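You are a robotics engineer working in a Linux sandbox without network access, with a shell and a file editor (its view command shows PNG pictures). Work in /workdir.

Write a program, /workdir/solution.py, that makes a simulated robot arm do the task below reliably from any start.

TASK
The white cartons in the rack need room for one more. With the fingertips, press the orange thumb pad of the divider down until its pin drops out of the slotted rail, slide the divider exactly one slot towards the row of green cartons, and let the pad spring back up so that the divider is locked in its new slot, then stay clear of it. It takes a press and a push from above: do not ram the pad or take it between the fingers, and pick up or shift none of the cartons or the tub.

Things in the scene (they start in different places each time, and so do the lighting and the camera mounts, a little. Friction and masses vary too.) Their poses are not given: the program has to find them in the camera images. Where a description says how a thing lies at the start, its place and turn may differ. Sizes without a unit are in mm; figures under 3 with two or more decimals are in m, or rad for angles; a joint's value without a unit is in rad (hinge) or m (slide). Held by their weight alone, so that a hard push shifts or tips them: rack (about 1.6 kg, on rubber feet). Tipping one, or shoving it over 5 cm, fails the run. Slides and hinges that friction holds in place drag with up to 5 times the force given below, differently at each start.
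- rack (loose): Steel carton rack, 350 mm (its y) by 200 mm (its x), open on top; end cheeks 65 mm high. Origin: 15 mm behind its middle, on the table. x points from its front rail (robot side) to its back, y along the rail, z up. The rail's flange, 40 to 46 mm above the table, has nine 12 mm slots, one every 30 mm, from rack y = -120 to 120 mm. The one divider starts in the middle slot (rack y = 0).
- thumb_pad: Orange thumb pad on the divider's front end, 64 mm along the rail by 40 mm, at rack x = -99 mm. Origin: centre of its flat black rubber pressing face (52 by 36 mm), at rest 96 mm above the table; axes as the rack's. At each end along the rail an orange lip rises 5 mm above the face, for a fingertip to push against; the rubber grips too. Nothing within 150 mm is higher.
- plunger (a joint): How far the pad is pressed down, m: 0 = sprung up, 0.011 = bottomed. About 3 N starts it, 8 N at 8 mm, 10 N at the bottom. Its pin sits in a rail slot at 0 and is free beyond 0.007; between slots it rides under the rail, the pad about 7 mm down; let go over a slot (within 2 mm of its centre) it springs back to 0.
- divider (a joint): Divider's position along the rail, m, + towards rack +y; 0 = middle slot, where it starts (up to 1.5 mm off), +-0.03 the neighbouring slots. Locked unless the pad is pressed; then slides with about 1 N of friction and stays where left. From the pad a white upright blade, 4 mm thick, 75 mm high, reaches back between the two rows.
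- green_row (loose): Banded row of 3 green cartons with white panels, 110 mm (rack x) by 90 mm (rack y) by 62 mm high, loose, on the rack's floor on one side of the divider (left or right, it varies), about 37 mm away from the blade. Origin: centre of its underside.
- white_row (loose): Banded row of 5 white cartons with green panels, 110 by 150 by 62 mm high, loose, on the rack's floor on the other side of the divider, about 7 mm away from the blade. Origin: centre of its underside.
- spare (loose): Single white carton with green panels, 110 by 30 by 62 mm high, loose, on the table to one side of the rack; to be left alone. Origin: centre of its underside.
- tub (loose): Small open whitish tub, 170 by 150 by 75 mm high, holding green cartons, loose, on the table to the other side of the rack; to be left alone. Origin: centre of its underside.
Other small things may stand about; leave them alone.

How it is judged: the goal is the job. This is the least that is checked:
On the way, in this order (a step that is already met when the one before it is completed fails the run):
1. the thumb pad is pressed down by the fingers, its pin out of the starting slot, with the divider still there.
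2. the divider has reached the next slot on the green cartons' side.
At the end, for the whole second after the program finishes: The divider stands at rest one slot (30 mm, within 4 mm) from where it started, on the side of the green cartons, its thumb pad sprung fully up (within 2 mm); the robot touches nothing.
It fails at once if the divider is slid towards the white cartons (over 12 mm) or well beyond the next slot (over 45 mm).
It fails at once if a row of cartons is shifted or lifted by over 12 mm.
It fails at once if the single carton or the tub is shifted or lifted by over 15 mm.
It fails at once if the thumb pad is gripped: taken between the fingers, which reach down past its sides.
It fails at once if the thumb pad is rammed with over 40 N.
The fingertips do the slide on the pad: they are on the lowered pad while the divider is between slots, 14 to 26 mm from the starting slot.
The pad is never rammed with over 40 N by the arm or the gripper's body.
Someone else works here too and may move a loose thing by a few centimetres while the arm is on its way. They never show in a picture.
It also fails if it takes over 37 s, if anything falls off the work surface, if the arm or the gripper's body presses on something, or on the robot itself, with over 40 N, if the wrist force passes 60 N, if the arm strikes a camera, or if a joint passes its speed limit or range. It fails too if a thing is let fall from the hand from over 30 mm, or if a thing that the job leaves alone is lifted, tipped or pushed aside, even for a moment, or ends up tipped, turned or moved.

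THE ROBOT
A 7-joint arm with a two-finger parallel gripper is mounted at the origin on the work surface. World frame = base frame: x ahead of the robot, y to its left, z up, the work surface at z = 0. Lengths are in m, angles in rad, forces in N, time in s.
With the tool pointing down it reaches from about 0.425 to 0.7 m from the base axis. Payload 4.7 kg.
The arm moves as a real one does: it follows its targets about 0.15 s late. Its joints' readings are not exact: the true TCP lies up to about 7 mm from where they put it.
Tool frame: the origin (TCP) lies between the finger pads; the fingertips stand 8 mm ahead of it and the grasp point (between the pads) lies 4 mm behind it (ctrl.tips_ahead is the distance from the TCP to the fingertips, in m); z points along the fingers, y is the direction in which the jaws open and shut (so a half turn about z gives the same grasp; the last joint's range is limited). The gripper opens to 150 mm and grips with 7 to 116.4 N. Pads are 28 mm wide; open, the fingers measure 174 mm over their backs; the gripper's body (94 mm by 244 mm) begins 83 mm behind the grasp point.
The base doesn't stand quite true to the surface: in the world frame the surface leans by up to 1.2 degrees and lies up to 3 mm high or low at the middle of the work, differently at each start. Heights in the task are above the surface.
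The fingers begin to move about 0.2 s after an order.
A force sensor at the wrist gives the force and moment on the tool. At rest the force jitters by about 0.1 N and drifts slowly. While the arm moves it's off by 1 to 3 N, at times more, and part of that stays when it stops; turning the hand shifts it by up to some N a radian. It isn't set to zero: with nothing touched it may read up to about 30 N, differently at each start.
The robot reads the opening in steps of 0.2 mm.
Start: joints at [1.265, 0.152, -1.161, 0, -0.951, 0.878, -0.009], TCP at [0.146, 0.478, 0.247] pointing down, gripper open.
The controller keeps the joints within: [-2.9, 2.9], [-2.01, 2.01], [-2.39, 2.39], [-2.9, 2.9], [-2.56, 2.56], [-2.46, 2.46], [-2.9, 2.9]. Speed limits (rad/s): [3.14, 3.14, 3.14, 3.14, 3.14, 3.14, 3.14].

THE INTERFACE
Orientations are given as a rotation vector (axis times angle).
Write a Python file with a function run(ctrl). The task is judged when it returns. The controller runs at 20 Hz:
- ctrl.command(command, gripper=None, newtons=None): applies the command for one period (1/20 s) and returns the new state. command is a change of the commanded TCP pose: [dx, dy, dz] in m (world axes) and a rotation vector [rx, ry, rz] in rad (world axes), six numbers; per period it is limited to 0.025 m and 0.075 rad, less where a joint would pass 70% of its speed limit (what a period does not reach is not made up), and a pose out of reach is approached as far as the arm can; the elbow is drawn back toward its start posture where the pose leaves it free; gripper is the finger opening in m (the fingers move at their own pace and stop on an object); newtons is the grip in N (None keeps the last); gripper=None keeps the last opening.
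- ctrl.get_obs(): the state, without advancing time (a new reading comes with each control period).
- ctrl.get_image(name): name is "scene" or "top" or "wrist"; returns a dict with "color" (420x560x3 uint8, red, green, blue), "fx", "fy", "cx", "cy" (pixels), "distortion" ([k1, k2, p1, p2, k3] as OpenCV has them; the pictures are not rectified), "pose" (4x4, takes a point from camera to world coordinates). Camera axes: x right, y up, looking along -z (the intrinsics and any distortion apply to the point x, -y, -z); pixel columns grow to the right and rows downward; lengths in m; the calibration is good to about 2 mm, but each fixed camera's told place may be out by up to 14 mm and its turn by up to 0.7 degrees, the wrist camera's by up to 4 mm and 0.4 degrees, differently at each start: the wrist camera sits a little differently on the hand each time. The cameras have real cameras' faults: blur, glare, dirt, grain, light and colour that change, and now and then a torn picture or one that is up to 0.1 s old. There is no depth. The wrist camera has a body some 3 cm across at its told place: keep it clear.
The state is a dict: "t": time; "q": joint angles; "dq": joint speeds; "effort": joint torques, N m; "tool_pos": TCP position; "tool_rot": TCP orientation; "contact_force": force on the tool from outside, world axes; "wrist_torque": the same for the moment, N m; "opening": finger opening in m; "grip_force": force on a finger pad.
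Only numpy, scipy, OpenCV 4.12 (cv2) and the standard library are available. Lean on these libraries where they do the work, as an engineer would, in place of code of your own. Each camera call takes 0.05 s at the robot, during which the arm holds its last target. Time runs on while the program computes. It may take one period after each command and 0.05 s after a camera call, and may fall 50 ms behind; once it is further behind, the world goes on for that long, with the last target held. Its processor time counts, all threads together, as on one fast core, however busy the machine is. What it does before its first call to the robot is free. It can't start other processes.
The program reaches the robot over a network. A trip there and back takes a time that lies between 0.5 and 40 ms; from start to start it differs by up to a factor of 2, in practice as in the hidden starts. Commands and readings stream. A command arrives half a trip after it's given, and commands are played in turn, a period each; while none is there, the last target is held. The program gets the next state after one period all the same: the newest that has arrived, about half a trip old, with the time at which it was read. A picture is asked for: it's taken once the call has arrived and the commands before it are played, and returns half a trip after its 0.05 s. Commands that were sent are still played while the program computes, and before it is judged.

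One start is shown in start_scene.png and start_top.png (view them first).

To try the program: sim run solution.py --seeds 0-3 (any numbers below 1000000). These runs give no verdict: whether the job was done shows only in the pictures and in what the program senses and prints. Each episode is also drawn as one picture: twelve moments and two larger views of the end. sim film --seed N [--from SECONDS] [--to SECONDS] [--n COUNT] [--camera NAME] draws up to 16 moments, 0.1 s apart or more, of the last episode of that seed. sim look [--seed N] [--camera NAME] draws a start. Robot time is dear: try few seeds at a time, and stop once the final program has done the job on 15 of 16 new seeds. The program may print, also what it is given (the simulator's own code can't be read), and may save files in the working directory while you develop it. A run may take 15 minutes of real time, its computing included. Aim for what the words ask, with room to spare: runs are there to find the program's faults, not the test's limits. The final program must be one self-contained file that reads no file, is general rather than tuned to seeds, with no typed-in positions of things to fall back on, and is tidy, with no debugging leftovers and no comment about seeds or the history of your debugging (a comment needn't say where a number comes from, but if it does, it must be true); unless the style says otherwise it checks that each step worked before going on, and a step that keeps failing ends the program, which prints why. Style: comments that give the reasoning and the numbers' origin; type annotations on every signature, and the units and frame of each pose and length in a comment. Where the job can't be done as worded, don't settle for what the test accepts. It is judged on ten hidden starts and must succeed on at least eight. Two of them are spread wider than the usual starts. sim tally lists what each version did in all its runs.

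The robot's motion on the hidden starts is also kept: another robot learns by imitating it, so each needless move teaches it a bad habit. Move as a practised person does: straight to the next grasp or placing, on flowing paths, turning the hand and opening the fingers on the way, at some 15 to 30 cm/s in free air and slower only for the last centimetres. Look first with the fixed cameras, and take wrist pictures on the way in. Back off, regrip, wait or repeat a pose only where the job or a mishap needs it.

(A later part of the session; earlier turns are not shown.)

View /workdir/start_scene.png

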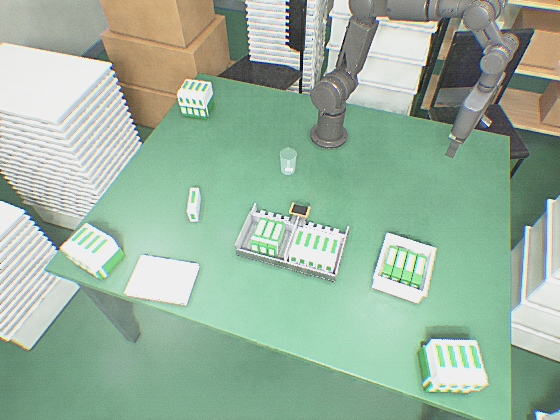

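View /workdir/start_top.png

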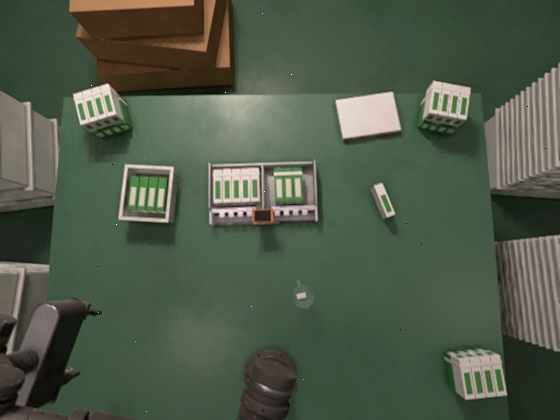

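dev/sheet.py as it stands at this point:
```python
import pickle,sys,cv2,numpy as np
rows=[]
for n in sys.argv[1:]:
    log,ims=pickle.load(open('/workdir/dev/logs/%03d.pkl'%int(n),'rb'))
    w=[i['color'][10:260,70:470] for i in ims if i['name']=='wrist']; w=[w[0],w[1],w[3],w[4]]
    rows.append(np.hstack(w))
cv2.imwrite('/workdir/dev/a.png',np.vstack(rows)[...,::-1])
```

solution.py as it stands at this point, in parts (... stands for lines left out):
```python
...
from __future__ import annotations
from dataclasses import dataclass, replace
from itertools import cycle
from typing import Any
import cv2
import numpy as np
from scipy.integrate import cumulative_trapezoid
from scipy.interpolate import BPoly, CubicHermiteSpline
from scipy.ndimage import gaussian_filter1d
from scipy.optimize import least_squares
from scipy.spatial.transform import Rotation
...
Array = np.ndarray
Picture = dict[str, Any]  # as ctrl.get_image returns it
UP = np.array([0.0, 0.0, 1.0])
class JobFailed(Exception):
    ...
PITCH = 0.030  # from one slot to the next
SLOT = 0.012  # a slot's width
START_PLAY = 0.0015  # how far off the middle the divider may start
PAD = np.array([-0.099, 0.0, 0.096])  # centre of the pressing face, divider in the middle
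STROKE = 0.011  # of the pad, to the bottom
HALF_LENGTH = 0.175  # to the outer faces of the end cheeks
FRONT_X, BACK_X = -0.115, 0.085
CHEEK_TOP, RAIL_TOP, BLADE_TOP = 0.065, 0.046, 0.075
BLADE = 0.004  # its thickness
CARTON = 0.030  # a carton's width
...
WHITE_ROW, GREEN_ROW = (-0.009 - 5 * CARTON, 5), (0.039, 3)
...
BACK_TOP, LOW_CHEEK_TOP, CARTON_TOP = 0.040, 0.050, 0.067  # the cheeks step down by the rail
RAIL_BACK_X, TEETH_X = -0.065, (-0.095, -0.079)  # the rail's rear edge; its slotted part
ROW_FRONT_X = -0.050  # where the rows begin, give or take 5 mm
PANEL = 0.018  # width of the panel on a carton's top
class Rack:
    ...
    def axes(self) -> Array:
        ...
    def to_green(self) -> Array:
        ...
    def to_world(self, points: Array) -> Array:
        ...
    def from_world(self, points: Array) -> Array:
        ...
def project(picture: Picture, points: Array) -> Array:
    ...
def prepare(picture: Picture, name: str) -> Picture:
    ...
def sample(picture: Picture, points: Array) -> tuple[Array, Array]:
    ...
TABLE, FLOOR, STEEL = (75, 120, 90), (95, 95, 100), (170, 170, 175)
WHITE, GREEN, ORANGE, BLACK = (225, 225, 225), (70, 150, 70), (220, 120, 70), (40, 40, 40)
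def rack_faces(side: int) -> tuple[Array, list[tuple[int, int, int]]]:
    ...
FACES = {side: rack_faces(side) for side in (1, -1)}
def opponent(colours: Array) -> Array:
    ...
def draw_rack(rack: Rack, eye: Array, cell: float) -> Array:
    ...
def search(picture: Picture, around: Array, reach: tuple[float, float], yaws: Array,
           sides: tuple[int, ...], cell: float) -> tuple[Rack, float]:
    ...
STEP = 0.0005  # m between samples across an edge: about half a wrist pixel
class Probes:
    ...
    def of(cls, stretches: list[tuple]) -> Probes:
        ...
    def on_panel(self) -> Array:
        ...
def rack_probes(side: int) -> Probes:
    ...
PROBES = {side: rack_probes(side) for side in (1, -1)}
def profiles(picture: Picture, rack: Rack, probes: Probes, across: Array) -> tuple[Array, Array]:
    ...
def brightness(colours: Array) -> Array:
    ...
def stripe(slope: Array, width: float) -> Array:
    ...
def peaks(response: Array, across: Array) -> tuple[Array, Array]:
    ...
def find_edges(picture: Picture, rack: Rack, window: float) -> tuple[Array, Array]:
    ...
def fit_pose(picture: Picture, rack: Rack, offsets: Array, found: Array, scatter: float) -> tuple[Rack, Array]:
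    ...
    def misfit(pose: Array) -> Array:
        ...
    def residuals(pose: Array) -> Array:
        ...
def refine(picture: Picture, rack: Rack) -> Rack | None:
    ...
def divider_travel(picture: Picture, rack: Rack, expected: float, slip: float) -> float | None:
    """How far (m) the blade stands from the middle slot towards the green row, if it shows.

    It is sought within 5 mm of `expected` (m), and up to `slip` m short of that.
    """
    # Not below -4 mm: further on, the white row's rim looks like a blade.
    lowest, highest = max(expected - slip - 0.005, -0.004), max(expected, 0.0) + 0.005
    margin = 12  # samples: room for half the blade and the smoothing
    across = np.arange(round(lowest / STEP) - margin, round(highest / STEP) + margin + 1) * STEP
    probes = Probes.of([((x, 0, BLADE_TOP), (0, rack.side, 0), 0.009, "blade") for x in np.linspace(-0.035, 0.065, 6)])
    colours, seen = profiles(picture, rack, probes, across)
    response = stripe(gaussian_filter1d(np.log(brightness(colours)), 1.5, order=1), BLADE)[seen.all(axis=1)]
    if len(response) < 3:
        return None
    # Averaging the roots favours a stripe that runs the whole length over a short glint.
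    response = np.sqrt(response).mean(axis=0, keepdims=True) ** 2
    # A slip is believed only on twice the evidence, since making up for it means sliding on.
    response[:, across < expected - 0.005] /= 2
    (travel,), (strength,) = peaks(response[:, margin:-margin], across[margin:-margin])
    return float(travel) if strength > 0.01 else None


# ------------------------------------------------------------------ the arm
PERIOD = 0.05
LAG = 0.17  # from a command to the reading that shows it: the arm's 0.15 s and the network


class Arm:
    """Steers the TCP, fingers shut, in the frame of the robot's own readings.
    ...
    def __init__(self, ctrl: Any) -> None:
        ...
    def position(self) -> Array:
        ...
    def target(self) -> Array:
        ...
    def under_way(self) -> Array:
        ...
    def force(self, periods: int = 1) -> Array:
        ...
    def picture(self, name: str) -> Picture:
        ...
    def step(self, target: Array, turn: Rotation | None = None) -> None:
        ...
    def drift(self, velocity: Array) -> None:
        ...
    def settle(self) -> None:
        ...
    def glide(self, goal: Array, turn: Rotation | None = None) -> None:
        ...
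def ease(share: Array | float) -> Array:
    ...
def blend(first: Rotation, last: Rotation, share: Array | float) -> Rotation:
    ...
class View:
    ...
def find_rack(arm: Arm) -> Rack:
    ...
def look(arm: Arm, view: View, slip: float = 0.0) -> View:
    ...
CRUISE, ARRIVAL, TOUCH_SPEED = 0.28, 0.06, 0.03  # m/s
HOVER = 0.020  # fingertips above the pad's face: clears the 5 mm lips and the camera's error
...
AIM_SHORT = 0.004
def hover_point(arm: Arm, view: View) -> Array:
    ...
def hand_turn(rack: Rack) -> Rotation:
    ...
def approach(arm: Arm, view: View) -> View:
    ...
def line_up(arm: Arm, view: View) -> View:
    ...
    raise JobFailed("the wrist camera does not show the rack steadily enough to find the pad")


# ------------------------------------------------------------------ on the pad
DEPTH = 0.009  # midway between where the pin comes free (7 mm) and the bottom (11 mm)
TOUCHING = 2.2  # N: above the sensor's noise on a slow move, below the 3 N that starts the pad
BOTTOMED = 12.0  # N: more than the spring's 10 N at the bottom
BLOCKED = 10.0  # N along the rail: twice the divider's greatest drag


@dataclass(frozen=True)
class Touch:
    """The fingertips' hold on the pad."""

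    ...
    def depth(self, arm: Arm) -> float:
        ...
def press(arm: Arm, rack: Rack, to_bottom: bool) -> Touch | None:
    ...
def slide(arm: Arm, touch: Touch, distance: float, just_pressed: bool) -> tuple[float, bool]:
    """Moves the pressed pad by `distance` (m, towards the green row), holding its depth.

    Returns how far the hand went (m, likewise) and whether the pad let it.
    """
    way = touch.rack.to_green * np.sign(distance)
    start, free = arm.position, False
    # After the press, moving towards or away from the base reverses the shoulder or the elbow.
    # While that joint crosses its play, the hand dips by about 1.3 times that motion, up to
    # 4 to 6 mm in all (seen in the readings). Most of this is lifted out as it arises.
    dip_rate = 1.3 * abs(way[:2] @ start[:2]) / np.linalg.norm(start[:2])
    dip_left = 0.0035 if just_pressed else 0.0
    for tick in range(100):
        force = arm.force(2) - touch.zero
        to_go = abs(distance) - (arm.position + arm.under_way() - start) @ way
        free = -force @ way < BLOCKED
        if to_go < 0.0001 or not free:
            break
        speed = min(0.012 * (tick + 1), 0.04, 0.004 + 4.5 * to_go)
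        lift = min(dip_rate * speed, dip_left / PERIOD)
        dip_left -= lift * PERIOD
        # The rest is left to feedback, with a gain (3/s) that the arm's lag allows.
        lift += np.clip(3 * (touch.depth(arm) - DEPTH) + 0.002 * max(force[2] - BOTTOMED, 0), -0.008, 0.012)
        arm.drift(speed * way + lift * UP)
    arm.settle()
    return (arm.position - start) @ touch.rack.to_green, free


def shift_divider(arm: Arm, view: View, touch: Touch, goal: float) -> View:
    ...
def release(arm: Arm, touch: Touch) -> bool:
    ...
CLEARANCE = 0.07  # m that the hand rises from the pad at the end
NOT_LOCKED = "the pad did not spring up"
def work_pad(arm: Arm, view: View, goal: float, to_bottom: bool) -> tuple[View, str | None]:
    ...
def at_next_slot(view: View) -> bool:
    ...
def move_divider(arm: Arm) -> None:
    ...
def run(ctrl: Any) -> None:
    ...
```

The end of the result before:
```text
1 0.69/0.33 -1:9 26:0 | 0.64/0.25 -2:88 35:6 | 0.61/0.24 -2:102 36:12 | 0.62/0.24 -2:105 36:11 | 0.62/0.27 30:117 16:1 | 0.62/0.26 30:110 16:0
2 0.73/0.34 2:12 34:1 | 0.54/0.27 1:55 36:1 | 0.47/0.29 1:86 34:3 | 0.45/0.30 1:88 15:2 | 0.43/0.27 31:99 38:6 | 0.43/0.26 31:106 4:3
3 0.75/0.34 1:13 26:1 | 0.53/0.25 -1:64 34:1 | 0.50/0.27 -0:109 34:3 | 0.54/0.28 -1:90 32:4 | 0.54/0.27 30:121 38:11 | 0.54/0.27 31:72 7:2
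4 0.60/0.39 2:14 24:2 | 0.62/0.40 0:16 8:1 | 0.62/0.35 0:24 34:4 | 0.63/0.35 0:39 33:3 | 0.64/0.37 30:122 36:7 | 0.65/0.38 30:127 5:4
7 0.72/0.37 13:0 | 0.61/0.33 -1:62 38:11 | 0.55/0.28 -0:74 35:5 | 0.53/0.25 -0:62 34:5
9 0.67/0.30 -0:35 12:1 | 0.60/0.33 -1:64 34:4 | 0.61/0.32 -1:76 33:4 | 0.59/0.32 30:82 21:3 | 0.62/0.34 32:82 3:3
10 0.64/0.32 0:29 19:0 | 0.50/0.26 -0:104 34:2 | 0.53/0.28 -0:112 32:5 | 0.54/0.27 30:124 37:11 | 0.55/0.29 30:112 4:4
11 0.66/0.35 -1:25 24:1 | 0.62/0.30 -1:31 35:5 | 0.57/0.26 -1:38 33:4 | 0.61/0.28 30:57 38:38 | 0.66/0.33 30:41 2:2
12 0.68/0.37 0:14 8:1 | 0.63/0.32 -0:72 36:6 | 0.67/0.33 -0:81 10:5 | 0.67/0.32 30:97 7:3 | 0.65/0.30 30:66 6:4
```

```bash
cd /workdir; 
cat solution.py dev/wrap.py - > dev/fa.py <<'E'
_dt=divider_travel
def divider_travel(p,r,e,s):
    t=_dt(p,r,e,s); return t if t is None or t<.01 else t+0.003
E
cat solution.py dev/wrap.py - > dev/fb.py <<'E'
_f2,_l2=find_rack,look; N=[0]
def find_rack(arm):
    r=_f2(arm); return replace(r,origin=r.origin+[.03,-.04,0],angles=r.angles+[0,0,.12])
def look(arm,view,slip=0.):
    N[0]+=1; v=_l2(arm,view,slip); return view if N[0]==1 else v
E
cat solution.py dev/wrap.py - > dev/fc.py <<'E'
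_p2=press
def press(arm,rack,to_bottom):
    if to_bottom: return _p2(arm,rack,to_bottom)
    t=_p2(arm,rack,to_bottom)
    for i in range(40):
        if t.depth(arm)<.0065: break
        arm.drift(UP*.015)
    arm.settle(); return replace(t,top=t.top+.0065)
E
cat solution.py dev/wrap.py - > dev/fd.py <<'E'
_l2=look; N=[0]
def look(arm,view,slip=0.):
    N[0]+=1; v=_l2(arm,view,slip); return replace(v,rack=replace(v.rack,origin=v.rack.origin+[-.012,.026,0])) if N[0]<=2 else v
E
sim run dev/fa.py --seeds 30; sim run dev/fb.py --seeds 31; sim run dev/fc.py --seeds 32; sim run dev/fd.py --seeds 33
```

```text
seed 30: ran (11.23 s, 0.07 s of it while the program computed)
  peaks (forces smoothed over 0.04 s; joint_speed as a share of its limit): {'wrist_N': 10.13, 'joint_speed': 0.22}
  printed:
    fixed [554.0 -96.0   0.0] 0 1 t 0.13
     look 2.92 True [561.0 -87.4   0.1] [ 0.9 -0.7  2.7] trav 2.2  hand [-18.0  42.9  73.6]
     look 3.55 True [562.2 -86.7  -3.4] [ 0.0 -0.1  2.5] trav 0.1  hand [-8.0  1.3 25.5]
    press top -1.2 depth 8.3 F [-2.0  0.1  8.9]
     look 4.73 True [562.0 -86.9  -3.5] [-0.1 -0.2  2.5] trav 0.5  hand [-7.0  0.3 -9.5]
    slide 29.5 -> 29.6 True Fz 8.1..9.6 drag 1.3/3.4 depth 8.7..9.2
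     look 6.22 True [561.9 -87.1  -3.5] [-0.1 -0.2  2.5] trav 32.9  hand [-7.0 -2.2 -9.7]
    slide -2.9 -> -2.8 True Fz 8.6..9.4 drag 2.0/2.6 depth 8.9..9.0
     look 8.19 True [561.9 -87.0  -3.4] [-0.1 -0.3  2.5] trav 30.2  hand [-6.9 -2.4 -9.6]
    release True 9:9.0 8:8.3 7:8.2 7:7.4 6:6.9 5:5.5 3:4.1 2:3.6 -1:1.5 -2:-1.0 -5:-0.5 side 0.8
     look 9.93 True [562.2 -86.2  -2.6] [ 0.1 -0.2  2.5] trav 30.5  hand [-7.3 -5.3 82.3]
    Done: the divider is locked, 30.5 mm from the middle slot.
    log 13
seed 30 drawn, picture: /workdir/pics/film_16_30.png
1 run
seed 31: ran (10.93 s, 0.07 s of it while the program computed)
  peaks (forces smoothed over 0.04 s; joint_speed as a share of its limit): {'wrist_N': 9.86, 'joint_speed': 0.22}
  printed:
    fixed [ 638.0 -198.0    0.0] 0 -1 t 0.14
     look 3.64 True [ 621.0 -196.5    0.1] [ 0.0 -0.1 -1.0] trav 1.3  hand [38.0 -6.8 67.9]
     look 4.28 True [ 621.6 -196.2   -0.3] [ 0.2 -0.1 -0.9] trav 0.5  hand [ 49.3 -60.0  30.3]
     look 5.28 True [ 620.6 -197.0   -0.7] [ 0.3 -0.3 -0.9] trav -0.7  hand [-0.7 -0.8 18.5]
    press top -2.4 depth 8.3 F [-1.6  1.3  8.5]
     look 6.52 True [ 620.6 -196.9   -0.8] [ 0.3 -0.2 -0.9] trav 1.4  hand [ -1.7  -1.0 -11.1]
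    slide 28.6 -> 28.9 True Fz 8.6..9.9 drag 1.1/1.7 depth 8.9..10.3
     look 7.82 True [ 621.0 -196.6   -0.8] [ 0.3 -0.2 -0.9] trav 29.0  hand [ -1.8  -2.7 -11.2]
    release True 7:7.7 6:7.5 5:6.6 4:6.2 3:5.3 2:4.8 1:4.5 0:3.1 -1:0.1 -3:-0.4 -5:-0.5 side 0.2
     look 9.62 True [ 620.9 -197.0   -0.6] [ 0.3 -0.3 -0.9] trav 29.8  hand [-1.9 -1.8 84.0]
    Done: the divider is locked, 29.8 mm from the middle slot.
    log 14
seed 31 drawn, picture: /workdir/pics/film_17_31.png
1 run
seed 32: ran (13.96 s, 0.07 s of it while the program computed)
  peaks (forces smoothed over 0.04 s; joint_speed as a share of its limit): {'wrist_N': 24.82, 'joint_speed': 0.22}
  printed:
    fixed [524.0 -66.0   0.0] -6 1 t 0.14
     look 2.72 True [519.1 -86.6   1.4] [ 0.3 -0.9 -4.9] trav 2.1  hand [-14.5  66.8  76.0]
     look 3.35 True [519.5 -86.1   1.0] [ 0.4  0.1 -4.9] trav 1.7  hand [-5.2  2.4 25.2]
    press top -3.8 depth 8.1 F [-1.9 -0.2  8.6]
     look 5.58 True [519.7 -86.0   1.0] [ 0.2  0.2 -4.9] trav 1.2  hand [-4.4  0.3 -7.6]
    slide 28.8 -> 22.0 False Fz 1.6..6.1 drag 4.0/12.8 depth 7.4..10.1
     look 6.67 True [520.2 -79.6   1.0] [ 0.2  0.2 -6.0] trav 2.4  hand [-4.2 13.2 -4.6]
    release False 7:2.0 7:2.0 7:1.9 7:1.6 6:2.3 5:-2.2 3:-3.1 1:-0.8 -2:-0.2 -5:-0.9 side 6.0
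     look 7.89 True [520.2 -79.6   1.3] [ 0.3  0.0 -6.1] trav 2.4  hand [-3.6 -4.4 19.8]
    Try 1: the divider did not slide to the next slot.
    press top -3.3 depth 11.0 F [-3.0  0.4 13.8]
     look 9.62 True [520.4 -79.4   0.9] [ 0.2  0.2 -6.0] trav 2.1  hand [ -3.7   0.3 -14.5]
    slide 27.9 -> 28.1 True Fz 8.3..22.1 drag 2.3/3.5 depth 8.3..11.3
     look 11.01 True [520.0 -79.4   0.8] [ 0.2  0.2 -6.0] trav 30.1  hand [ -3.5   0.3 -11.4]
    release True 8:8.1 8:7.8 7:8.0 5:7.3 4:6.1 3:5.3 2:4.8 0:3.5 -1:0.0 -2:-0.9 -4:0.1 side 4.4
     look 12.64 True [519.9 -79.4   1.1] [ 0.2  0.0 -6.1] trav 30.5  hand [-3.2  1.5 82.1]
    Done: the divider is locked, 30.5 mm from the middle slot.
    log 15
seed 32 drawn, picture: /workdir/pics/film_18_32.png
1 run
seed 33: ran (11.98 s, 0.07 s of it while the program computed)
  peaks (forces smoothed over 0.04 s; joint_speed as a share of its limit): {'wrist_N': 22.86, 'joint_speed': 0.21}
  printed:
    fixed [554.0 -48.0   0.0] -6 -1 t 0.14
     look 2.73 True [557.2 -44.3  -2.9] [-0.9  1.8 -7.0] trav 1.9  hand [-31.3  35.6  76.7]
     look 3.41 True [557.3 -44.1  -4.7] [-0.2  1.6 -6.5] trav 0.8  hand [-18.2  24.2  23.6]
    press top 3.5 depth 8.2 F [-2.4  0.0  9.1]
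     look 4.39 True [557.3 -44.2  -4.4] [-0.3  1.5 -6.5] trav 1.4  hand [-17.5  26.0  -5.6]
    release True 9:8.8 8:8.1 7:7.9 6:6.8 4:6.5 3:5.6 2:4.7 0:3.7 -1:0.3 -3:-1.1 -5:-0.7 side 0.3
     look 6.08 True [557.7 -44.2  -4.2] [-0.3  1.5 -6.6] trav 2.4  hand [-4.5  0.3 18.7]
    Try 1: the rack was moved as the hand came down.
    press top -1.1 depth 11.0 F [-2.8 -0.7 13.9]
     look 7.70 True [557.5 -43.9  -4.3] [-0.2  1.5 -6.5] trav 2.0  hand [ -2.9   1.9 -12.1]
    slide 28.0 -> 28.1 True Fz 8.1..21.9 drag 2.0/4.2 depth 8.4..11.3
     look 9.03 True [557.8 -43.7  -4.2] [-0.2  1.5 -6.6] trav 29.4  hand [-3.0  0.9 -9.5]
    release True 8:7.8 8:7.3 7:7.1 6:6.1 4:5.8 3:5.4 2:4.4 0:3.2 -1:0.2 -3:-0.6 -6:0.2 side 1.0
     look 10.67 True [558.2 -43.5  -4.1] [-0.2  1.4 -6.5] trav 29.6  hand [-6.4 -1.0 84.4]
    Done: the divider is locked, 29.6 mm from the middle slot.
    log 16
seed 33 drawn, picture: /workdir/pics/film_19_33.png
1 run
```

```bash
cd /workdir; cat > dev/t9.py <<'E'
import sys,pickle,numpy as np,cv2
sys.path.insert(0,'/workdir'); import solution as S
class A:
    def picture(s,n): s.i+=1; return S.prepare(s.ims[s.i-1],n)
rows=[]
for n in sys.argv[1:]:
    a=A();a.i=0;log,a.ims=pickle.load(open('/workdir/dev/logs/%03d.pkl'%int(n),'rb')); r=S.find_rack(a); out=[]
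    for im in a.ims[a.i+1:][:5]:
        p=S.prepare(im,'wrist'); y=r.angles[2]+np.radians([-10,-5,0,5,10])
        c,s=S.search(p,r.origin,(.24,.29),y,(r.side,),.006); r=S.refine(p,c); t=S.divider_travel(p,r,0.033,0.04)
        X,Y=np.meshgrid(np.arange(.09,-.07,-.0005),t*r.side+np.arange(.02,-.02,-.000125),indexing='ij')
        c,_=S.sample(p,r.to_world(np.stack([X,Y,np.full_like(X,.075)],-1))); c[::10,160]=(255,0,0); c=c.astype(np.uint8)
        cv2.putText(c,'%.1f cam %.0f'%(t*1e3,(r.from_world(im['pose'][:3,3])[1]-t*r.side)*1e3),(0,15),0,.5,(255,255,0)); out.append(c)
    out+=[out[0]*0]*(5-len(out)); rows.append(np.hstack(out))
cv2.imwrite('/workdir/dev/a.png',np.vstack(rows)[...,::-1])
E
python3 dev/t9.py 14 9 11 15
```

View /workdir/dev/a.png

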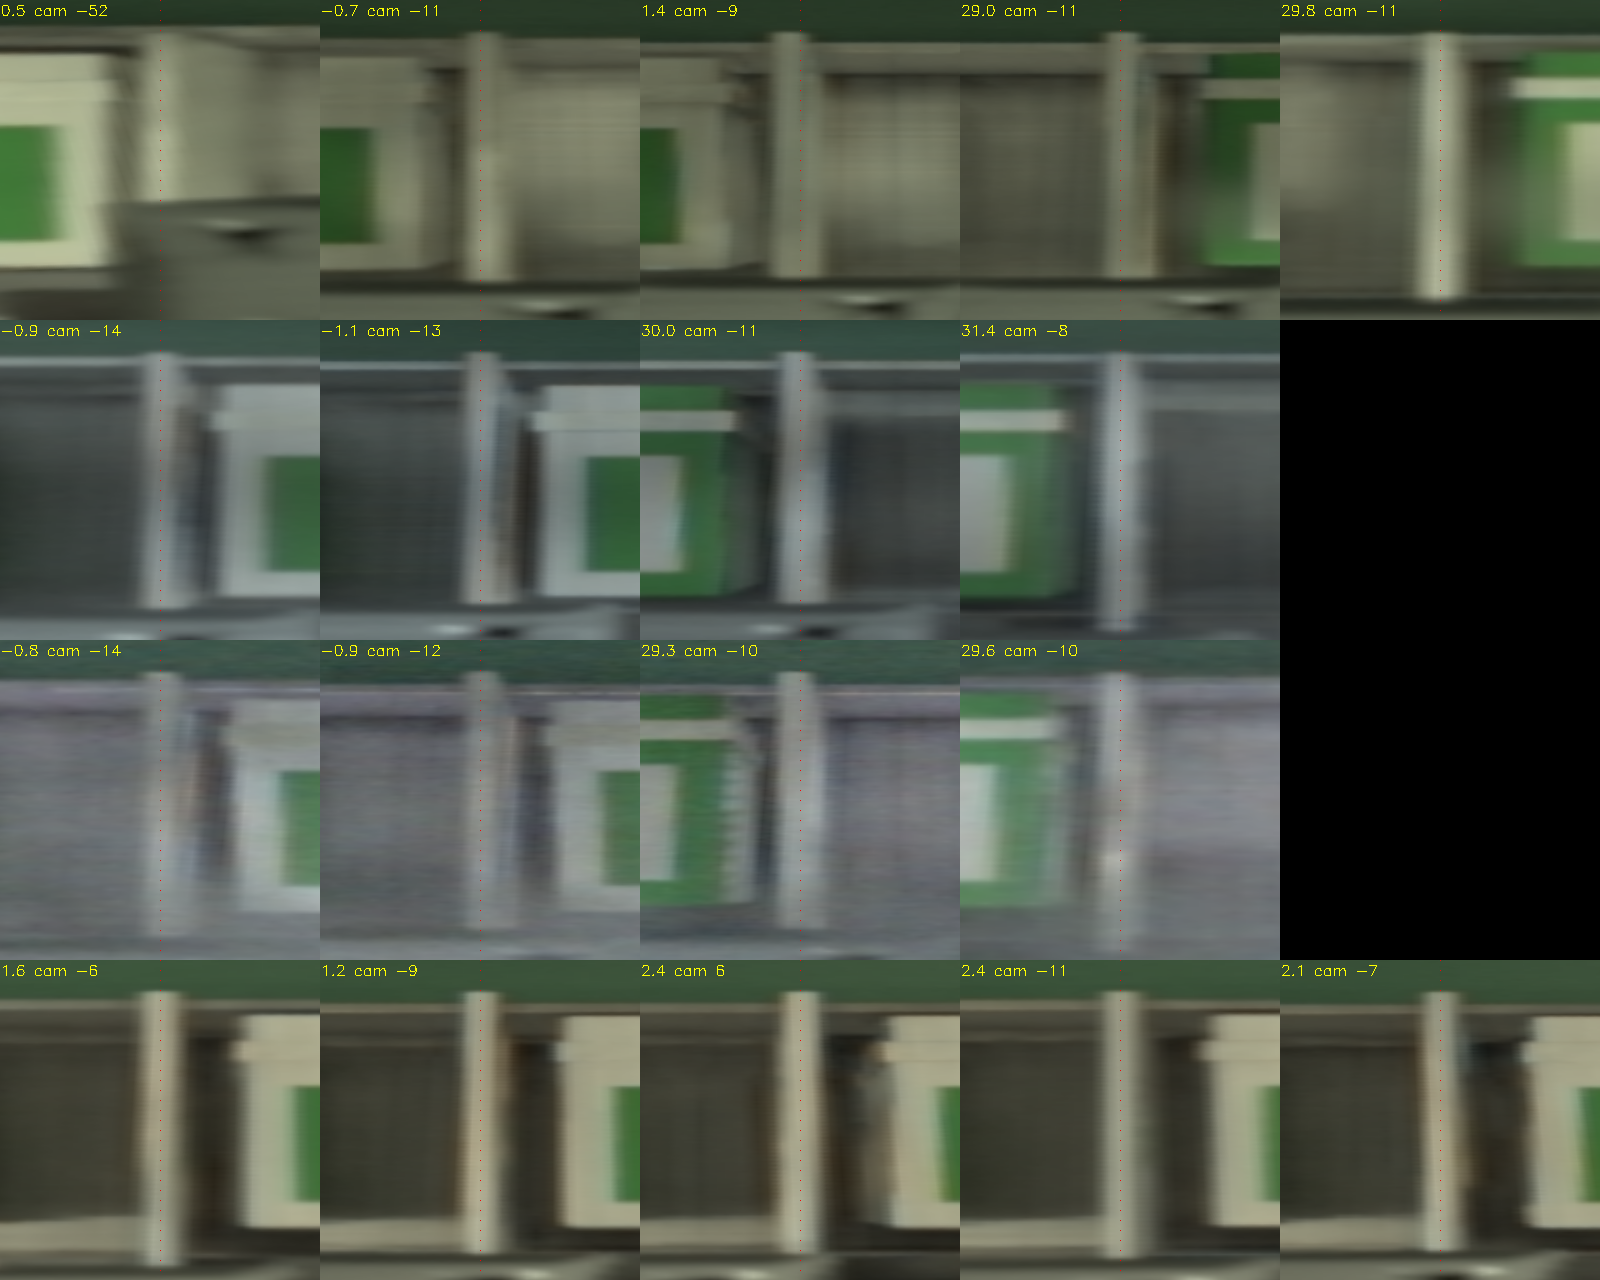

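```bash
cd /workdir; cp solution.py dev/old.py; python3 - <<'E'
s=open('solution.py').read()
def rep(a,b):
    global s
    assert s.count(a)==1,a
    s=s.replace(a,b)
a=s.index("    response = stripe(gaussian_filter1d(np.log(brightness(colours)), 1.5"); b=s.index("# ------------------------------------------------------------------ the arm")
s=s[:a]+'''    slope = gaussian_filter1d(np.log(brightness(colours)), 1.5, order=1)[seen.all(axis=1)]
    if len(slope) < 3:
        return None
    # Averaging the roots favours a stripe that runs the whole length over a short glint.
    response = np.sqrt(stripe(slope, BLADE)).mean(axis=0, keepdims=True) ** 2
    # A slip is believed only on twice the evidence, since making up for it means sliding on.
    response[:, across < expected - 0.005] /= 2
    (middle,), (strength,) = peaks(response[:, margin:-margin], across[margin:-margin])
    if strength < 0.01:
        return None
    # The face towards the camera can be as bright as the top; only the far edge is clean.
    to_camera = np.sign(rack.from_world(picture["pose"][:3, 3])[1] * rack.side - middle)
    near_edge = np.abs(across - (middle - to_camera * BLADE / 2)) < 0.003
    (edge,), _ = peaks(to_camera * slope.mean(axis=0, keepdims=True)[:, near_edge], across[near_edge])
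    return float(edge + to_camera * BLADE / 2)


'''.replace("near_edge","about_edge")+s[b:]
rep("BLOCKED = 10.0  # N along the rail: twice the divider's greatest drag","HELD = 5.0  # N: the 7.4 N that free the pin, less the sensor's error in motion\nBLOCKED = 8.5  # N along the rail: the divider's greatest drag (5 N) and that error")
rep('''        force = arm.force(2) - touch.zero
        to_go''','''        force = arm.force(3) - touch.zero
        to_go''')
rep('''        free = -force @ way < BLOCKED
''','''        # With the pin caught, pushing on would drag the whole rack.
        free = force[2] > HELD and -force @ way < BLOCKED
''')
rep('''        arm.drift(speed * way + lift * UP)
    arm.settle()''','''        arm.drift(speed * way + lift * UP)
    if not free:
        arm.step(arm.target - arm.under_way())  # takes back the push that is still to come
    arm.settle()''')
open('solution.py','w').write(s)
E
cat > dev/t10.py <<'E'
import sys,pickle,numpy as np
sys.path.insert(0,'/workdir'); import solution as S, old
class A:
    def picture(s,n): s.i+=1; return S.prepare(s.ims[s.i-1],n)
for n in sys.argv[1:]:
    a=A();a.i=0;log,a.ims=pickle.load(open('/workdir/dev/logs/%03d.pkl'%int(n),'rb')); r=S.find_rack(a); o=[[],[],[]]
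    for im in a.ims[a.i:][:7]:
        p=S.prepare(im,'wrist'); y=r.angles[2]+np.radians([-10,-5,0,5,10])
        c,s=S.search(p,r.origin,(.24,.29),y,(r.side,),.006); r=S.refine(p,c)
        for k,M in enumerate((old,S)): o[k].append('%5.1f'%(1e3*(M.divider_travel(p,r,0.033,0.04) or np.nan)))
        o[2].append('%5.1f'%(r.from_world(im['obs']['tool_pos'])[1]*r.side*1e3))
    print(n,r.side,' | '.join(' '.join(x) for x in o))
E
cd dev; python3 t10.py 1 2 3 4 9 10 11 12 13 14 15 16
```

```text
1 -1   nan  -1.4  -1.5  -1.6  29.4  29.4  33.5 |   nan  -0.5  -1.7  -1.7  29.3  29.3  33.4 | -78.7 -11.2   1.0   1.6  33.0  37.8  46.3
2 1   nan   1.1   1.1   1.2  30.9  31.2  38.0 |   nan  -0.1   1.3   1.2  31.1  31.4  38.4 |  96.9  13.4   2.7   3.8  33.8  40.8  45.0
3 1   nan  -1.0  -0.6  -0.9  30.0  30.8  36.5 |   nan   0.1  -0.2  -0.4  30.5  30.0  36.3 |  62.7   1.6   2.3  -0.1  31.1  50.3  51.6
4 1   nan   nan   0.1   0.4  29.6  29.6  36.1 |   nan   nan   0.5   0.3  30.0  30.2  36.3 |  69.3   9.7   3.4   3.4  32.8  41.8  47.1
9 1  -0.7  -0.8  -1.1  30.0  31.4 |  -1.1  -0.7  -1.3  30.7  31.9 |  36.9  -6.0  -5.4  26.6  30.3
10 1   0.1  -0.5  -0.6  29.6  30.6 |  -1.3  -0.3  -0.5  30.0  31.0 |  31.0  -2.8  -1.8  29.3  33.9
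11 1  -0.8  -0.8  -0.9  29.3  29.6 |  -1.4  -1.0  -1.2  30.2  30.3 |  38.0  -4.3  -3.3  28.1  29.7
12 -1   nan  -0.4  -0.4  29.7  30.2 |   nan  -0.7  -0.6  29.6  29.7 | -23.0  -1.1  -1.7  29.1  33.0
13 1   2.2   0.1   0.5  29.9  28.0  28.1 |   1.1   0.8   0.8  30.7  28.3  28.8 |  45.1   1.3   0.8  30.7  27.8  25.1
14 -1   1.4   0.5  -0.7   1.4  29.0  29.8 |   2.1   0.2  -0.4   0.0  29.3  29.4 |   8.3  60.5   0.1   2.4  31.7  31.6
15 1   2.1   1.7   1.2   2.4   2.4   2.1  30.1 |  -0.2   2.1   1.4   1.6   2.7   2.3  30.4 |  68.9   4.0   1.5  15.6  -1.9   2.4  30.4
16 -1   nan   0.8   1.4   2.4   2.0  29.4  29.6 |   nan   1.3   1.3   1.2   1.1  29.4  29.3 | -33.6 -23.4 -24.5   2.0   0.1  28.5  30.6
```

```bash
cd /workdir; sed -i 's/if to_go < 0.0001 or not free/if to_go < 0.0003 or not free/' solution.py
for f in fa fc; do sed -n '/^_dt=\|^_p2=/,$p' dev/$f.py | sed 's/t+0.003/t+0.0037/' > /tmp/tail.py; cat solution.py dev/wrap.py /tmp/tail.py > dev/$f.py; done
cat solution.py dev/wrap.py > dev/exp.py
sim run dev/fa.py --seeds 34; sim run dev/fc.py --seeds 32; sim run dev/exp.py --seeds 40-45
```

```text
seed 34: ran (15.42 s, 0.17 s of it while the program computed)
  peaks (forces smoothed over 0.04 s; joint_speed as a share of its limit): {'wrist_N': 21.9, 'joint_speed': 0.19}
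  printed:
    fixed [614.0  60.0   0.0] 6 1 t 0.18
     look 2.68 False [614.0  60.0   0.0] [0.0 0.0 6.0] trav 0.0 (kept) hand [-17.6  36.2  75.2]
     look 3.33 True [608.4  71.4  -5.2] [0.1 1.2 3.9] trav -0.4  hand [ -1.3 -16.4  24.1]
     look 4.07 True [608.3  71.6  -4.8] [0.1 0.9 4.0] trav -0.3  hand [-2.2  4.2 13.3]
    press top -2.8 depth 8.1 F [-1.6  0.5  9.1]
     look 5.26 True [608.4  71.6  -5.1] [0.0 1.0 3.9] trav -0.6  hand [ -2.7  -0.4 -11.4]
    slide 30.6 -> 30.6 True Fz 9.1..11.9 drag 3.5/4.2 depth 8.6..10.2
     look 6.81 True [608.3  71.4  -5.0] [0.0 0.9 4.0] trav 33.9  hand [ -2.6  -3.9 -11.1]
    slide -3.9 -> -3.7 True Fz 9.0..9.9 drag 3.9/4.4 depth 8.5..8.7
     look 8.61 True [608.3  71.4  -5.0] [0.0 1.0 3.9] trav 30.7  hand [ -2.6  -4.7 -11.3]
    release False 9:9.1 8:8.7 8:8.3 7:7.8 5:6.7 4:3.7 4:0.3 2:1.1 -1:2.9 -4:0.5 -6:-0.9 side -1.2
     look 10.10 True [608.3  71.4  -4.8] [0.0 0.9 4.0] trav 31.9  hand [-3.8 -1.6 18.2]
    Try 1: the pad did not spring up.
    press top -1.8 depth 11.0 F [-2.9 -1.0 14.2]
     look 11.69 True [608.3  71.4  -4.9] [0.0 0.9 3.8] trav 31.8  hand [ -3.2  -1.5 -12.9]
    slide 0.2 -> -0.0 True Fz 19.9..21.3 drag 0.7/0.8 depth 11.2..11.3
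     look 11.98 True [608.3  71.4  -4.9] [0.0 1.0 3.9] trav 31.8  hand [ -3.3  -1.3 -13.1]
    release True 10:9.4 9:9.1 8:8.1 7:7.5 5:6.6 4:5.5 3:4.5 2:3.4 0:1.8 -2:-0.5 -4:0.4 side -0.2
     look 14.03 True [608.5  71.1  -4.6] [0.0 0.8 3.9] trav 31.9  hand [-4.8 -1.3 83.1]
    Done: the divider is locked, 31.9 mm from the middle slot.
    log 17
seed 34 drawn, picture: /workdir/pics/film_20_34.png
1 run
seed 32: ran (13.81 s, 0.07 s of it while the program computed)
  peaks (forces smoothed over 0.04 s; joint_speed as a share of its limit): {'wrist_N': 25.81, 'joint_speed': 0.22}
  printed:
    fixed [524.0 -66.0   0.0] -6 1 t 0.14
     look 2.72 True [519.1 -86.6   1.4] [ 0.3 -0.9 -4.9] trav -0.2  hand [-14.5  69.1  76.0]
     look 3.35 True [519.6 -86.0   1.0] [ 0.4  0.1 -4.9] trav 2.2  hand [-5.3  0.3 25.2]
    press top -3.9 depth 8.1 F [-1.9 -0.2  8.6]
     look 5.58 True [519.7 -86.0   1.1] [ 0.2  0.2 -4.9] trav 1.5  hand [-4.3 -1.9 -7.7]
    slide 28.5 -> 7.6 False Fz 3.1..6.1 drag 2.5/4.5 depth 8.0..10.1
     look 6.37 True [519.6 -86.0   1.1] [ 0.3  0.2 -4.9] trav 2.4  hand [-4.2  4.8 -5.5]
    release False 8:4.7 8:4.5 8:4.3 8:3.5 7:3.5 6:2.7 5:-0.1 3:-1.8 1:-0.2 -2:-0.3 -5:0.6 side 3.8
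     look 7.59 True [519.8 -86.0   1.1] [ 0.3  0.2 -4.9] trav 2.5  hand [-3.7  0.1 19.2]
    Try 1: the divider did not slide to the next slot.
    press top -3.5 depth 11.0 F [-3.3  1.1 15.9]
     look 9.32 True [519.6 -86.0   1.0] [ 0.2  0.2 -4.9] trav 2.3  hand [ -3.2   0.0 -14.5]
    slide 27.7 -> 27.9 True Fz 7.7..22.8 drag 2.0/2.8 depth 8.0..11.2
     look 10.81 True [519.3 -86.0   0.9] [ 0.2  0.2 -4.9] trav 30.3  hand [ -3.4  -0.0 -11.2]
    release True 8:7.1 7:7.1 6:6.9 4:6.2 3:5.6 2:5.0 1:4.3 -1:1.1 -1:-1.3 -3:0.1 -6:-0.6 side 0.8
     look 12.49 True [519.4 -86.0   1.0] [ 0.2  0.0 -4.9] trav 30.8  hand [-3.1  2.6 83.2]
    Done: the divider is locked, 30.8 mm from the middle slot.
    log 18
seed 32 drawn, picture: /workdir/pics/film_21_32.png
1 run
seed 40: ran (8.93 s, 0.07 s of it while the program computed)
  peaks (forces smoothed over 0.04 s; joint_speed as a share of its limit): {'wrist_N': 11.61, 'joint_speed': 0.2}
  printed:
    fixed [596.0 -24.0   0.0] -12 1 t 0.15
     look 2.74 True [612.7 -10.7  -6.9] [ -0.7   0.3 -11.1] trav -1.1  hand [-41.2  17.7  82.2]
     look 3.38 True [612.1  -8.9  -6.7] [ -0.6   1.8 -11.1] trav 0.1  hand [-7.0 -3.9 20.0]
    press top 0.9 depth 8.3 F [-2.4  0.9  9.1]
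     look 4.38 True [612.1  -8.9  -6.6] [ -0.6   1.6 -11.1] trav -0.1  hand [-4.9 -3.3 -7.8]
    slide 30.1 -> 30.2 True Fz 8.6..11.4 drag 4.0/4.4 depth 8.9..10.5
     look 5.88 True [612.1  -9.0  -6.7] [ -0.7   1.6 -11.1] trav 29.9  hand [-5.0 -2.8 -7.7]
    release True 8:8.3 7:8.0 6:7.3 5:7.1 5:6.6 4:5.8 3:5.4 1:5.3 0:3.5 -2:0.5 -4:0.3 side 2.2
     look 7.62 True [612.2  -8.8  -6.5] [ -0.6   1.6 -11.1] trav 30.4  hand [-7.8 -1.8 86.6]
    Done: the divider is locked, 30.4 mm from the middle slot.
    log 21
seed 41: ran (8.96 s, 0.09 s of it while the program computed)
  peaks (forces smoothed over 0.04 s; joint_speed as a share of its limit): {'wrist_N': 10.35, 'joint_speed': 0.21}
  printed:
    fixed [620.0 114.0   0.0] 6 1 t 0.17
     look 2.52 True [624.6 104.1   1.0] [-0.6  1.3  7.0] trav 0.4  hand [-27.7  45.8  74.1]
     look 3.16 True [629.6 106.0  -1.3] [-1.3  1.2  8.2] trav 0.3  hand [-9.7 -1.9 23.4]
    press top -4.8 depth 8.2 F [-1.5 -1.6  8.7]
     look 4.40 True [629.5 106.2  -1.1] [-1.3  1.0  8.2] trav 0.1  hand [ -8.2  -1.0 -13.4]
    slide 29.9 -> 29.9 True Fz 8.7..10.1 drag 3.6/5.9 depth 8.9..10.3
     look 5.84 True [629.5 106.1  -1.0] [-1.3  1.1  8.2] trav 30.1  hand [ -8.5  -0.9 -14.9]
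    release True 8:8.3 7:7.6 7:7.4 6:7.0 5:6.7 4:5.7 3:4.5 2:4.7 0:3.1 -2:-0.4 -4:-1.3 side 2.6
     look 7.64 True [629.9 105.9  -0.8] [-1.3  0.7  8.5] trav 30.3  hand [-9.4  0.2 81.1]
    Done: the divider is locked, 30.3 mm from the middle slot.
    log 20
seed 42: ran (10.06 s, 0.05 s of it while the program computed)
  peaks (forces smoothed over 0.04 s; joint_speed as a share of its limit): {'wrist_N': 10.08, 'joint_speed': 0.2}
  printed:
    fixed [ 650.0 -126.0    0.0] 6 -1 t 0.12
     look 3.21 False [ 650.0 -126.0    0.0] [0.0 0.0 6.0] trav 0.0 (kept) hand [-12.7  49.8  70.2]
     look 3.84 True [ 642.6 -116.0   -1.0] [0.6 0.7 5.2] trav 0.6  hand [  6.8 -10.9  29.4]
     look 4.53 True [ 642.7 -115.9   -0.7] [0.6 0.6 5.2] trav 0.3  hand [ 1.5  5.0 17.9]
    press top -1.6 depth 8.2 F [-1.8  2.8  8.3]
     look 5.72 True [ 642.5 -116.1   -0.9] [0.7 0.5 5.1] trav 0.5  hand [ -0.6   0.5 -10.1]
    slide 29.5 -> 29.4 True Fz 8.3..10.0 drag 3.2/4.3 depth 8.9..10.2
     look 7.01 True [ 641.9 -116.1   -0.6] [0.7 0.4 5.1] trav 30.0  hand [  0.1   0.4 -10.4]
    release True 8:7.6 7:7.5 6:7.3 5:7.0 4:6.4 3:5.5 2:5.0 1:4.0 0:2.9 -2:0.5 -4:-0.9 side 0.5
     look 8.74 True [ 642.8 -116.0   -0.3] [0.6 0.6 5.1] trav 30.0  hand [-2.2 -0.1 83.0]
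    Done: the divider is locked, 30.0 mm from the middle slot.
    log 22
seed 43: ran (9.08 s, 0.07 s of it while the program computed)
  peaks (forces smoothed over 0.04 s; joint_speed as a share of its limit): {'wrist_N': 10.36, 'joint_speed': 0.22}
  printed:
    fixed [548.0 -24.0   0.0] 6 -1 t 0.14
     look 2.73 True [551.5 -26.6   1.4] [-1.1  0.7  7.9] trav 1.5  hand [-16.1  47.9  72.9]
     look 3.37 True [551.8 -25.8   0.7] [-0.4  0.6  8.2] trav -1.6  hand [-4.6 -0.9 23.3]
    press top -2.5 depth 8.1 F [-2.0  0.1  8.2]
     look 4.50 True [551.6 -25.7   0.9] [-0.4  0.4  8.3] trav -1.5  hand [ -3.2  -0.9 -10.8]
    slide 31.5 -> 31.5 True Fz 8.4..9.6 drag 3.5/5.0 depth 8.8..10.3
     look 6.03 True [551.8 -25.5   0.9] [-0.4  0.3  8.4] trav 29.8  hand [ -3.2  -1.2 -11.1]
    release True 8:8.0 7:7.3 6:7.0 5:6.3 4:5.9 3:4.8 2:4.1 0:2.7 -1:0.6 -3:-0.4 -6:0.1 side -0.4
     look 7.77 True [552.4 -25.7   1.3] [-0.5  0.7  8.3] trav 29.8  hand [-5.8 -3.8 82.5]
    Done: the divider is locked, 29.8 mm from the middle slot.
    log 19
seed 44: ran (9.77 s, 0.08 s of it while the program computed)
  peaks (forces smoothed over 0.04 s; joint_speed as a share of its limit): {'wrist_N': 13.22, 'joint_speed': 0.22}
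  printed:
    fixed [674.0 -54.0   0.0] 12 -1 t 0.15
     look 3.08 True [660.3 -53.5  -1.4] [-1.1  1.5 11.8] trav 1.4  hand [-5.2 45.1 71.7]
     look 3.76 True [660.6 -53.8  -1.1] [-1.1  1.1 11.8] trav -1.2  hand [ 0.5 -0.8 26.7]
    press top -4.7 depth 8.2 F [-2.7 -0.3  9.0]
     look 5.09 True [661.0 -53.7  -1.0] [-1.0  0.8 11.8] trav -1.2  hand [  0.6  -0.9 -13.0]
    slide 31.2 -> 31.3 True Fz 8.8..10.3 drag 1.6/3.9 depth 8.8..10.5
     look 6.62 True [661.3 -53.6  -0.8] [-1.0  0.7 11.7] trav 29.9  hand [  0.7  -1.4 -13.3]
    release True 6:7.3 5:7.2 5:6.6 4:5.8 3:5.0 2:5.1 1:4.4 -1:1.4 -1:-0.3 -3:-0.5 -6:0.0 side 0.8
     look 8.45 True [660.5 -53.9  -0.7] [-1.0  0.8 11.7] trav 29.9  hand [-0.5 -4.8 83.6]
    Done: the divider is locked, 29.9 mm from the middle slot.
    log 23
seed 45: ran (12.91 s, 0.06 s of it while the program computed)
  peaks (forces smoothed over 0.04 s; joint_speed as a share of its limit): {'wrist_N': 21.94, 'joint_speed': 0.2}
  printed:
    fixed [620.0 -90.0   0.0] 6 1 t 0.13
     look 3.08 True [600.6 -75.5  -2.2] [-0.0  0.2  7.6] trav -1.7  hand [ 3.7 27.4 70.4]
     look 3.73 True [600.0 -74.6  -2.8] [-0.1  1.3  7.7] trav -1.1  hand [-2.1 -5.8 21.2]
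    press top -1.3 depth 8.2 F [-2.2 -0.8  9.0]
     look 4.87 True [600.4 -74.3  -2.6] [-0.0  0.9  7.7] trav -1.2  hand [-1.4 -4.9 -9.5]
    slide 31.2 -> 31.5 True Fz 8.8..9.7 drag 1.3/2.1 depth 8.7..9.5
     look 6.31 True [600.3 -74.6  -2.5] [-0.0  1.0  7.7] trav 30.4  hand [ -1.5  -4.4 -10.0]
    release False 8:9.2 8:8.7 8:8.4 7:7.7 6:7.4 5:6.9 4:3.3 3:1.4 1:1.8 -2:0.7 -4:-0.5 side 4.0
     look 7.76 True [600.3 -74.7  -2.6] [-0.1  1.1  7.7] trav 32.0  hand [-3.3 -0.2 18.2]
    Try 1: the pad did not spring up.
    press top -0.0 depth 11.0 F [-3.2  0.1 14.0]
     look 9.26 True [600.2 -74.5  -2.7] [-0.0  0.9  7.7] trav 31.8  hand [ -2.9  -1.1 -10.8]
    slide 0.2 -> -0.0 True Fz 20.0..21.4 drag 0.9/1.0 depth 11.2..11.3
     look 9.55 True [600.2 -74.5  -2.7] [-0.0  0.9  7.7] trav 31.8  hand [ -3.1  -1.1 -11.0]
    release True 10:8.9 9:8.2 8:7.6 6:7.1 5:6.2 4:5.5 3:4.7 1:4.1 -0:2.4 -2:-1.0 -4:-1.3 side 0.6
     look 11.59 True [600.3 -75.0  -2.5] [-0.0  1.0  7.6] trav 32.3  hand [-5.0 -1.3 84.9]
    Done: the divider is locked, 32.3 mm from the middle slot.
    log 24
seed 40 drawn, picture: /workdir/pics/film_27_40.png
seed 41 drawn, picture: /workdir/pics/film_27_41.png
seed 42 drawn, picture: /workdir/pics/film_27_42.png
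seed 43 drawn, picture: /workdir/pics/film_27_43.png
seed 44 drawn, picture: /workdir/pics/film_27_44.png
seed 45 drawn, picture: /workdir/pics/film_27_45.png
6 run
```

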